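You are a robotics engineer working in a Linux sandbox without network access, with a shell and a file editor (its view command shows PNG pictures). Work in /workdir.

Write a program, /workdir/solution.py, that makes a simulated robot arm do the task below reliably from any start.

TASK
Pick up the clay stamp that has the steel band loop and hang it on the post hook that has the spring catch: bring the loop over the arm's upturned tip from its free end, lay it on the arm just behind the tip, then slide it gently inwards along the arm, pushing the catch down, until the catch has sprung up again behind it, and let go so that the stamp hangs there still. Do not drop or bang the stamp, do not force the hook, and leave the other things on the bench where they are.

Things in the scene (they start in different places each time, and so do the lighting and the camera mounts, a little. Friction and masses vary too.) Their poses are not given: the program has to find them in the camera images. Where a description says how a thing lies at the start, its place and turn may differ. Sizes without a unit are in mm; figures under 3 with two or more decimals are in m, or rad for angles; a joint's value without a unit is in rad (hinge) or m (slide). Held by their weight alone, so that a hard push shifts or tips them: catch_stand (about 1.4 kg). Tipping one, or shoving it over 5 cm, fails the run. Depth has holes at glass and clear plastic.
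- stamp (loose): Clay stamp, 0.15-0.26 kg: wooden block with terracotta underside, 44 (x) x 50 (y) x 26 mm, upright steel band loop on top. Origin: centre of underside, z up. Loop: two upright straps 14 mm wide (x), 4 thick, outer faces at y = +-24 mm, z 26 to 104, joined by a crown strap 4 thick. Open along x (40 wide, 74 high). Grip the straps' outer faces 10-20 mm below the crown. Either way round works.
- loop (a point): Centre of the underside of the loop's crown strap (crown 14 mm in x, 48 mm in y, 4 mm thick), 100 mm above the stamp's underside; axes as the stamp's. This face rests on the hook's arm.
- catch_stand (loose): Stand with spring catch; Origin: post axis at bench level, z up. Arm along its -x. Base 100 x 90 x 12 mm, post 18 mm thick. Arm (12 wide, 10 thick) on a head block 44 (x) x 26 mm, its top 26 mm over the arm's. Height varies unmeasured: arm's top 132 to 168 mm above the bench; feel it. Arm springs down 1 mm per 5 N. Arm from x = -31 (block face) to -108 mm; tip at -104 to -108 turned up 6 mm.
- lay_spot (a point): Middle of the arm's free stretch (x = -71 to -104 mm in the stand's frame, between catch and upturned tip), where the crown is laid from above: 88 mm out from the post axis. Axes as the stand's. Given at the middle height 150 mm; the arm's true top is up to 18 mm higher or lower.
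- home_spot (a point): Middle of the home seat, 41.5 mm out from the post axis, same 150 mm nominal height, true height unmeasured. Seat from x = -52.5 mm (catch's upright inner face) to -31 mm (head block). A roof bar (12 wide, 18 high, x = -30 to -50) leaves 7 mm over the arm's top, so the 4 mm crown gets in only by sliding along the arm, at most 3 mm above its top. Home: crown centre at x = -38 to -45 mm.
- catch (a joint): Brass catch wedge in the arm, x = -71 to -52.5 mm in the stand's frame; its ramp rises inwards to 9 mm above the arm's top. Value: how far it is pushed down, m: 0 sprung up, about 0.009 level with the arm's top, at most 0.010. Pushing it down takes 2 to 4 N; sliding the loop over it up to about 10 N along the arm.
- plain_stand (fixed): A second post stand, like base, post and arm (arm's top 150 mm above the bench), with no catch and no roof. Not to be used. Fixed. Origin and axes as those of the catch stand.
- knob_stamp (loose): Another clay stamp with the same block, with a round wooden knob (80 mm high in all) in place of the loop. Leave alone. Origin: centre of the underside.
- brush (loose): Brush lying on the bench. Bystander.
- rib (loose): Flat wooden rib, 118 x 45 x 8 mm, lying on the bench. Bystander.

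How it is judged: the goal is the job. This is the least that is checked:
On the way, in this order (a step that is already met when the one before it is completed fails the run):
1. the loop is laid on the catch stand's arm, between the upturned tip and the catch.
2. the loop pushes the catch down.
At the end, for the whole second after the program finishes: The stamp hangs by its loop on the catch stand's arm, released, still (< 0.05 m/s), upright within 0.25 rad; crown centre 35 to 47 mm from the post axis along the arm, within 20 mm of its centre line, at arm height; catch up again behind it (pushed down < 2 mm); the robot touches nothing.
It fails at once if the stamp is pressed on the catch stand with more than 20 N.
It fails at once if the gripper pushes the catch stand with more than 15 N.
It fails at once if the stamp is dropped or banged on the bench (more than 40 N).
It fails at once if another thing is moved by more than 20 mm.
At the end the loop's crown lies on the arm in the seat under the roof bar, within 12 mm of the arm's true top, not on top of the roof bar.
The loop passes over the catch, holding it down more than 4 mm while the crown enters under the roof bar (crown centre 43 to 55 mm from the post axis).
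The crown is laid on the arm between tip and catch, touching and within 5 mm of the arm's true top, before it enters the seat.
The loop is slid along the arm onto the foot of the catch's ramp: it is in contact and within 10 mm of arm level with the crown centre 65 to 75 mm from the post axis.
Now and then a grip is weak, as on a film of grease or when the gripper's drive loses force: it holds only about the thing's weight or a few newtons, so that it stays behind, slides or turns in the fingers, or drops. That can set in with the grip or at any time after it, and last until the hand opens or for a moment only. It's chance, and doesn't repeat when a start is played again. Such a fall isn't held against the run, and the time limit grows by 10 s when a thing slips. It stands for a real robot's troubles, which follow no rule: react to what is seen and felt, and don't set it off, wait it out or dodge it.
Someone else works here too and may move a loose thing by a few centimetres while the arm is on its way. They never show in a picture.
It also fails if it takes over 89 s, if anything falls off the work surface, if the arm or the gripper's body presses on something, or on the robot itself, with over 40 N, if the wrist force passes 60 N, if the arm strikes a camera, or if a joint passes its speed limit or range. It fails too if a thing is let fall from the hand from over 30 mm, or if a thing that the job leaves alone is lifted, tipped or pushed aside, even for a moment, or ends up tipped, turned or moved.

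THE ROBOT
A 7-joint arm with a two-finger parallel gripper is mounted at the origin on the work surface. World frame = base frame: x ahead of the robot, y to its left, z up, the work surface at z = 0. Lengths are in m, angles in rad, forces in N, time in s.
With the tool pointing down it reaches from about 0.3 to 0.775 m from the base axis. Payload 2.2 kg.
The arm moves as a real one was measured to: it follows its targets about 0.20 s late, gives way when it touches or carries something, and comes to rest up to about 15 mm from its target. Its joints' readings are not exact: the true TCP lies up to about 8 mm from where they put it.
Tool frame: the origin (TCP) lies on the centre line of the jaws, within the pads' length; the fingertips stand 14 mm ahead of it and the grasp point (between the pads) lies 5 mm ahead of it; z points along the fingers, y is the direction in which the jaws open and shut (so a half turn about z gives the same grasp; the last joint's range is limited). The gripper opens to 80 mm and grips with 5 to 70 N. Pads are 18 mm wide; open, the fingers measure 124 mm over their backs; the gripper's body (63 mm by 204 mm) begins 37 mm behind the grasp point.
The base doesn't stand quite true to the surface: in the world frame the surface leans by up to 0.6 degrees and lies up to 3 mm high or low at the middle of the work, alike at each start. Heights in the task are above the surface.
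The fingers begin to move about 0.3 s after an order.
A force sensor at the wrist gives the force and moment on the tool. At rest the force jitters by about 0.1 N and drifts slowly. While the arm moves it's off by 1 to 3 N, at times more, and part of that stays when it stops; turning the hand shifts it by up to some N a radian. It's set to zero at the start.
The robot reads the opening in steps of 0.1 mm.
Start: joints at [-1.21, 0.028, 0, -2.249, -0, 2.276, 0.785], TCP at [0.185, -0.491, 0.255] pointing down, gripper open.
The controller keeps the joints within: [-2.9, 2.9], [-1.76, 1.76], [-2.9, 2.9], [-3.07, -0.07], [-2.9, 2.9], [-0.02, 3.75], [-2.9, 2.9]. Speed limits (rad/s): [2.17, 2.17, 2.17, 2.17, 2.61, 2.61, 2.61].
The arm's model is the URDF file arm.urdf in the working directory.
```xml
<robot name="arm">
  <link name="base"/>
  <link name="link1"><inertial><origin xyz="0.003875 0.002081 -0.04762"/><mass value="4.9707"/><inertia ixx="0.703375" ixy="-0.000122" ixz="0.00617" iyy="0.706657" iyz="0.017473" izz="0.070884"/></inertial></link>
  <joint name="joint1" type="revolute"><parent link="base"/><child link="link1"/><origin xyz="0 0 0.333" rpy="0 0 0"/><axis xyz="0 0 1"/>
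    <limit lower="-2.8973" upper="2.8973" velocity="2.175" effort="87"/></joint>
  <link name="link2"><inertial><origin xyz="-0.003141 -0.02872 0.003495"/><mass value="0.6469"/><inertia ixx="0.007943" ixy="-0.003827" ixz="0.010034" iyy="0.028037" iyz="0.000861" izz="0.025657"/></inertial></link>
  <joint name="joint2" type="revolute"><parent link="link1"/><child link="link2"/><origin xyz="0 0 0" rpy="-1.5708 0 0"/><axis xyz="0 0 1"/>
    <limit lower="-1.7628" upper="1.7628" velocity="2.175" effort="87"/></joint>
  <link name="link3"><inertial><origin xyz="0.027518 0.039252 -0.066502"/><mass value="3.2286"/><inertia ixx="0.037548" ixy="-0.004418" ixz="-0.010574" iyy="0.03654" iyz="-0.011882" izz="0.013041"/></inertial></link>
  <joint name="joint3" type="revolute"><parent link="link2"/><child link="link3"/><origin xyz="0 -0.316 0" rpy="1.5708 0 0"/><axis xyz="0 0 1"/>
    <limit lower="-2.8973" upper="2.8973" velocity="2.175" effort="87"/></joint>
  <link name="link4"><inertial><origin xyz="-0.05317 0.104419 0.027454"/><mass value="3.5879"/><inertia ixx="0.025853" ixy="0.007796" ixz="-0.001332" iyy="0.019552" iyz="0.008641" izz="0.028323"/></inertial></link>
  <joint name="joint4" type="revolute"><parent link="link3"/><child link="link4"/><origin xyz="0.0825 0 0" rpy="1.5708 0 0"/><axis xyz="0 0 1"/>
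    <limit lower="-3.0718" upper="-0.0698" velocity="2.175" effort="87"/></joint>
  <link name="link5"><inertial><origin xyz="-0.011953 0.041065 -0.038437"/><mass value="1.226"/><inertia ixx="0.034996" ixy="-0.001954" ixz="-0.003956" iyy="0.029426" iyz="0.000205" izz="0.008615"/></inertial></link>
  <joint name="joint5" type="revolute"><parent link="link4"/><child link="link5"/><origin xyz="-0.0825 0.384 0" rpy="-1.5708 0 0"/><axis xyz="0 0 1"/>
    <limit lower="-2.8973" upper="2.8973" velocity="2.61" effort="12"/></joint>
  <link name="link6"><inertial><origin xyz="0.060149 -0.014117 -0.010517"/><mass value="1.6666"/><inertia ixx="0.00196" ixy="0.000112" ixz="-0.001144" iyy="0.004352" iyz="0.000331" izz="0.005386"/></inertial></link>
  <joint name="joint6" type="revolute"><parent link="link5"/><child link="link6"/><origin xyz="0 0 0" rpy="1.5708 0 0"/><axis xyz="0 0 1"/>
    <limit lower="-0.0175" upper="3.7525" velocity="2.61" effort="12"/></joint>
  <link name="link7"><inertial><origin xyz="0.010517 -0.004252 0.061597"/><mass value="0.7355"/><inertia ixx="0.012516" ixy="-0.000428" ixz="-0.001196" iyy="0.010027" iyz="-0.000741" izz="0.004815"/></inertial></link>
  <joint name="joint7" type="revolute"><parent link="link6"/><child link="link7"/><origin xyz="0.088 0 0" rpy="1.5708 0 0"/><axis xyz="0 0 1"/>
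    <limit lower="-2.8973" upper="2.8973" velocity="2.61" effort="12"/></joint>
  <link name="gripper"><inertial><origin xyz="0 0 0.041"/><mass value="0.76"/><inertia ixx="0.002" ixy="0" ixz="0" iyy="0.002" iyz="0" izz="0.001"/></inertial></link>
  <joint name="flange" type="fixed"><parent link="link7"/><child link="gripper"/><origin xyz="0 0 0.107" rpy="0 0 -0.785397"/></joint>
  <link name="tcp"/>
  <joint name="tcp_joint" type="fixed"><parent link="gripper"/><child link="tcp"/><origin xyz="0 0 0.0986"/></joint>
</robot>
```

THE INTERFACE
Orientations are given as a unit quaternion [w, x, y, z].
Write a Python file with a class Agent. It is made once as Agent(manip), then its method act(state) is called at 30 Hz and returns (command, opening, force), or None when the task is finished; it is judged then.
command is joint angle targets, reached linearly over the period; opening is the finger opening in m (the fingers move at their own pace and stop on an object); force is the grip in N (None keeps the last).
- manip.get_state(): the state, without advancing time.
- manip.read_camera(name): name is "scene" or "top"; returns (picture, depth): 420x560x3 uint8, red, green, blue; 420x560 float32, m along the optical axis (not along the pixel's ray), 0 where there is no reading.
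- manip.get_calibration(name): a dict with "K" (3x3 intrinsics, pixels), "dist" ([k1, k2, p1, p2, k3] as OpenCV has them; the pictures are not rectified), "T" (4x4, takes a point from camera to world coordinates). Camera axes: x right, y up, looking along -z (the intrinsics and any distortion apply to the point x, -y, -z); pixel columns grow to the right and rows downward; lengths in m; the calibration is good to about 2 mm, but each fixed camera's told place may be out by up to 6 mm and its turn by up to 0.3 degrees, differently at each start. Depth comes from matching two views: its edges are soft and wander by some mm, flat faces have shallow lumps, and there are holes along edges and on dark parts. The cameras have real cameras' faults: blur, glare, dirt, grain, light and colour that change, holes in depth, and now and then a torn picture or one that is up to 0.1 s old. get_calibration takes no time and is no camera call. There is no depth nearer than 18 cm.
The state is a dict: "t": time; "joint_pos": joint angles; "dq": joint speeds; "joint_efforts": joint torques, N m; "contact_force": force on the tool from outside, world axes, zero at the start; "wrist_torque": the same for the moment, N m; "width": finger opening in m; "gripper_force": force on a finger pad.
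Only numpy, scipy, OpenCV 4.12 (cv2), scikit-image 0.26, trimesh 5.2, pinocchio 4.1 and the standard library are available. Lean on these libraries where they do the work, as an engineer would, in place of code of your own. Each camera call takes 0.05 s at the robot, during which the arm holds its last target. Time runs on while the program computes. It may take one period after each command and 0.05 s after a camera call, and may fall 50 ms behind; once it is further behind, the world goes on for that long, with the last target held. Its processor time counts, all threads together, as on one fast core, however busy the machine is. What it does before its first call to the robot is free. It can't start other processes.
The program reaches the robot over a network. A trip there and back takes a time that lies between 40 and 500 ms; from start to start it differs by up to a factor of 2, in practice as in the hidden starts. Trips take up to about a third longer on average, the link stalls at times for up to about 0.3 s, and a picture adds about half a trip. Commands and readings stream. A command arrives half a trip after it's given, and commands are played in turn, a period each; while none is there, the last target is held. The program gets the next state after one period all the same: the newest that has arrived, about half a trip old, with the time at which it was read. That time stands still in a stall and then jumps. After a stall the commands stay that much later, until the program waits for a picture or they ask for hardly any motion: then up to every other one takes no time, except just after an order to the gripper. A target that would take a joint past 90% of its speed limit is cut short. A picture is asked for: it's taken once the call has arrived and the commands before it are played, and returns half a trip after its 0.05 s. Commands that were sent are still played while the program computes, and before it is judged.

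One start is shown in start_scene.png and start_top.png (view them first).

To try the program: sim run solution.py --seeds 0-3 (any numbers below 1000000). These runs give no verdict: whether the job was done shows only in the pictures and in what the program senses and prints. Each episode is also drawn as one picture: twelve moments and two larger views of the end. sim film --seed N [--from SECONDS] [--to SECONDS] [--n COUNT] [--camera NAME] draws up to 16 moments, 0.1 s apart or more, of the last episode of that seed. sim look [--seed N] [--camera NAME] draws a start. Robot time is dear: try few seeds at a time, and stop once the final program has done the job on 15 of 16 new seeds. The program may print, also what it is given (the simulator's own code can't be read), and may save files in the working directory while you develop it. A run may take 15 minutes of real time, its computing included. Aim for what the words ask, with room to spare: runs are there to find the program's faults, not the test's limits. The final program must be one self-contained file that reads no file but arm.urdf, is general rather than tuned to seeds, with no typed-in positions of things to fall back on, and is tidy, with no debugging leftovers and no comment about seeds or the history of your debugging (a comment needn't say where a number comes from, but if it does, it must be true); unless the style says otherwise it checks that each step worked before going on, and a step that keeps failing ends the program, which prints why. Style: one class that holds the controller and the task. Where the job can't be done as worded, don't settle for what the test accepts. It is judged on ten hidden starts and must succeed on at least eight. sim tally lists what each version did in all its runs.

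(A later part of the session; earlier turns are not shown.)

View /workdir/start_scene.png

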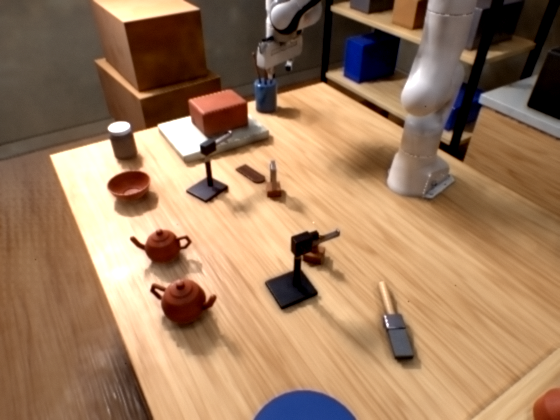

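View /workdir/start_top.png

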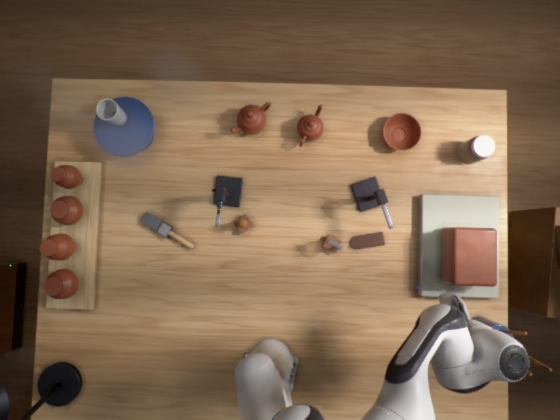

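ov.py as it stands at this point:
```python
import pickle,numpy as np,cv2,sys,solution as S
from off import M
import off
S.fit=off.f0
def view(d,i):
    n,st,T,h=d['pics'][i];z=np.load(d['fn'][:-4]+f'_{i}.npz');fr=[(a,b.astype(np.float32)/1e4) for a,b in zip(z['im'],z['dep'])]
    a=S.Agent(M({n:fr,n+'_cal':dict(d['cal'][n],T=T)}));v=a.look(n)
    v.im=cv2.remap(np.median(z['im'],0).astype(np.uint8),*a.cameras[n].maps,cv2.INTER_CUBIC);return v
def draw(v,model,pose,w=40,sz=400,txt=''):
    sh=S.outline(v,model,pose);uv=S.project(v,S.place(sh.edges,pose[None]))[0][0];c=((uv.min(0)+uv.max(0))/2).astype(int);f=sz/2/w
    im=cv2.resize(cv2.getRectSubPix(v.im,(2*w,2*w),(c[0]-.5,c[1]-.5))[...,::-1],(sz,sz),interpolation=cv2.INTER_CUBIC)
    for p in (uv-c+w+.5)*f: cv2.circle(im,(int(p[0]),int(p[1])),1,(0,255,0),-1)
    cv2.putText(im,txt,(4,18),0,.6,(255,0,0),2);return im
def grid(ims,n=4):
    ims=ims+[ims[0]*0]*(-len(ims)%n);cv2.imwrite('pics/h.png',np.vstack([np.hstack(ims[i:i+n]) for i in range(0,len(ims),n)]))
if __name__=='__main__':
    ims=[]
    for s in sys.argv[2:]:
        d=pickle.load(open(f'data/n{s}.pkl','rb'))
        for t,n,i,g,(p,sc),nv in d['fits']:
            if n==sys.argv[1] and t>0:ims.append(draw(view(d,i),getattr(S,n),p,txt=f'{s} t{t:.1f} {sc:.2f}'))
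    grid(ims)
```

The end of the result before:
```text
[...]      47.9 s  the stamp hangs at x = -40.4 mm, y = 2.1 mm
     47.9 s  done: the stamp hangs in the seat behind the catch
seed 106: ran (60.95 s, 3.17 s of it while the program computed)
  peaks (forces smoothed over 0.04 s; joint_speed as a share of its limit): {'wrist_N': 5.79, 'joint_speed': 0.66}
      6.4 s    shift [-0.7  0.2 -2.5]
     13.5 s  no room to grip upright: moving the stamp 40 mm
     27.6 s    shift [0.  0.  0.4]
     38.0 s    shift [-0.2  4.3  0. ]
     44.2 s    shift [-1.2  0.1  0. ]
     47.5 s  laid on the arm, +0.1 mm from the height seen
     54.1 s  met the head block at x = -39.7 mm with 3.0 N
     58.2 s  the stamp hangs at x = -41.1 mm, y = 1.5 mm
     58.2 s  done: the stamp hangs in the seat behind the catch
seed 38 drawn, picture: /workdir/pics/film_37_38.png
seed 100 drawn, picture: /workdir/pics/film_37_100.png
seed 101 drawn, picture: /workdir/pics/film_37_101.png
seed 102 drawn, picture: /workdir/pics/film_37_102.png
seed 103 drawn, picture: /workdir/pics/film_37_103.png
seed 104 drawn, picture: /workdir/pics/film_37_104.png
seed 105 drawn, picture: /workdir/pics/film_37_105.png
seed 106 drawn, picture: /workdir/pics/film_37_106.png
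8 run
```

```bash
cd /workdir; cat > t12.py <<'E'
from ov import *
np.set_printoptions(suppress=True,precision=2,linewidth=200)
ims=[]
for s in sys.argv[1:]:
    d=pickle.load(open(f'data/n{s}.pkl','rb'));F=d['fits'];o={}
    for t,n,i,g,(p,sc),nv in F:
        k='hand' if n=='HAND_FACE' else 'stand' if n=='CATCH_STAND' and t>0 else None
        if n=='STAMP':k='survey' if t==0 else 'bench' if abs(g[2])<1e-6 else 'air'
        if k:o.setdefault(k,{});o[k][i]=max(o[k].get(i,0),sc)
    st=[p for t,n,i,g,(p,sc),nv in F if n=='CATCH_STAND' and t>0]
    L=d['log'];f=np.array([l['f'] for l in L if l['push'][2]<-1])@S.rotation(d['stand'])
    print(s,{k:round(float(min(v.values())),2) for k,v in o.items()},'stand d',(st[-1]-st[0])[:2]*1e3,'drag',round(-f[:,0].min(),1),'press',round(f[:,2].max(),1))
    v0,v=view(d,0),view(d,len(d['pics'])-1);p=F[-1][4][0]
    u=S.project(v,S.on_arm(d['stand'],-.04,0,-.06))[0].astype(int);w=55
    ims.append(cv2.resize(v.im[u[1]-w:u[1]+w,u[0]-w:u[0]+w,::-1],(450,450),interpolation=cv2.INTER_CUBIC))
grid(ims)
E
python t12.py 38 100 101 102 103 104 105 106 2 8 39 11 28; grep -n "" solution.py | awk 'length>125' | cut -c1-60
```

View /workdir/pics/h.png

```text
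38 {'survey': 1.37, 'hand': 1.03, 'stand': 1.8, 'bench': 1.73, 'air': 1.78} stand d [-0.14 -0.1 ] drag 4.4 press 6.8
100 {'survey': 1.49, 'hand': 1.31, 'stand': 2.04, 'bench': 1.49, 'air': 1.72} stand d [ 0.18 -0.05] drag 4.4 press 6.6
101 {'survey': 1.56, 'hand': 1.11, 'stand': 2.23, 'bench': 1.83, 'air': 1.85} stand d [0.2  0.08] drag 4.5 press 6.8
102 {'survey': 1.73, 'hand': 1.65, 'stand': 2.21, 'bench': 2.09, 'air': 1.86} stand d [ 0.25 -0.04] drag 4.0 press 6.6
103 {'survey': 1.66, 'hand': 1.62, 'stand': 1.94, 'bench': 1.76, 'air': 1.82} stand d [ 0.36 -0.34] drag 4.2 press 6.8
104 {'survey': 1.6, 'hand': 1.64, 'stand': 2.29, 'bench': 2.02, 'air': 1.83} stand d [0.04 0.18] drag 4.2 press 7.1
105 {'survey': 1.63, 'hand': 1.24, 'stand': 2.08, 'bench': 1.77, 'air': 1.56} stand d [-0.07  0.05] drag 4.5 press 7.0
106 {'survey': 1.84, 'hand': 1.19, 'stand': 2.21, 'bench': 2.1, 'air': 1.82} stand d [0.01 0.53] drag 4.4 press 7.2
2 {'survey': 1.54, 'hand': 0.9, 'stand': 2.3, 'bench': 1.74, 'air': 0.62} stand d [ 0.17 -0.07] drag 4.0 press 7.0
8 {'survey': 1.5, 'hand': 1.27, 'stand': 2.2, 'bench': 1.41, 'air': 0.89} stand d [-0.09  0.  ] drag 4.4 press 6.6
39 {'survey': 1.37, 'hand': 1.13, 'stand': 2.27, 'bench': 1.55, 'air': 2.04} stand d [0.18 0.34] drag 4.2 press 6.6
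11 {'survey': 1.78, 'hand': 1.51, 'stand': 2.25, 'bench': 2.07, 'air': 0.93} stand d [0.2  0.07] drag 3.6 press 6.5
28 {'survey': 1.67, 'hand': 1.58, 'stand': 2.23, 'bench': 1.84, 'air': 1.72} stand d [-0.03 -0.03] drag 4.5 press 6.7
119:    return np.vstack([np.linspace(a, b, 2 + int(max(np.l
```

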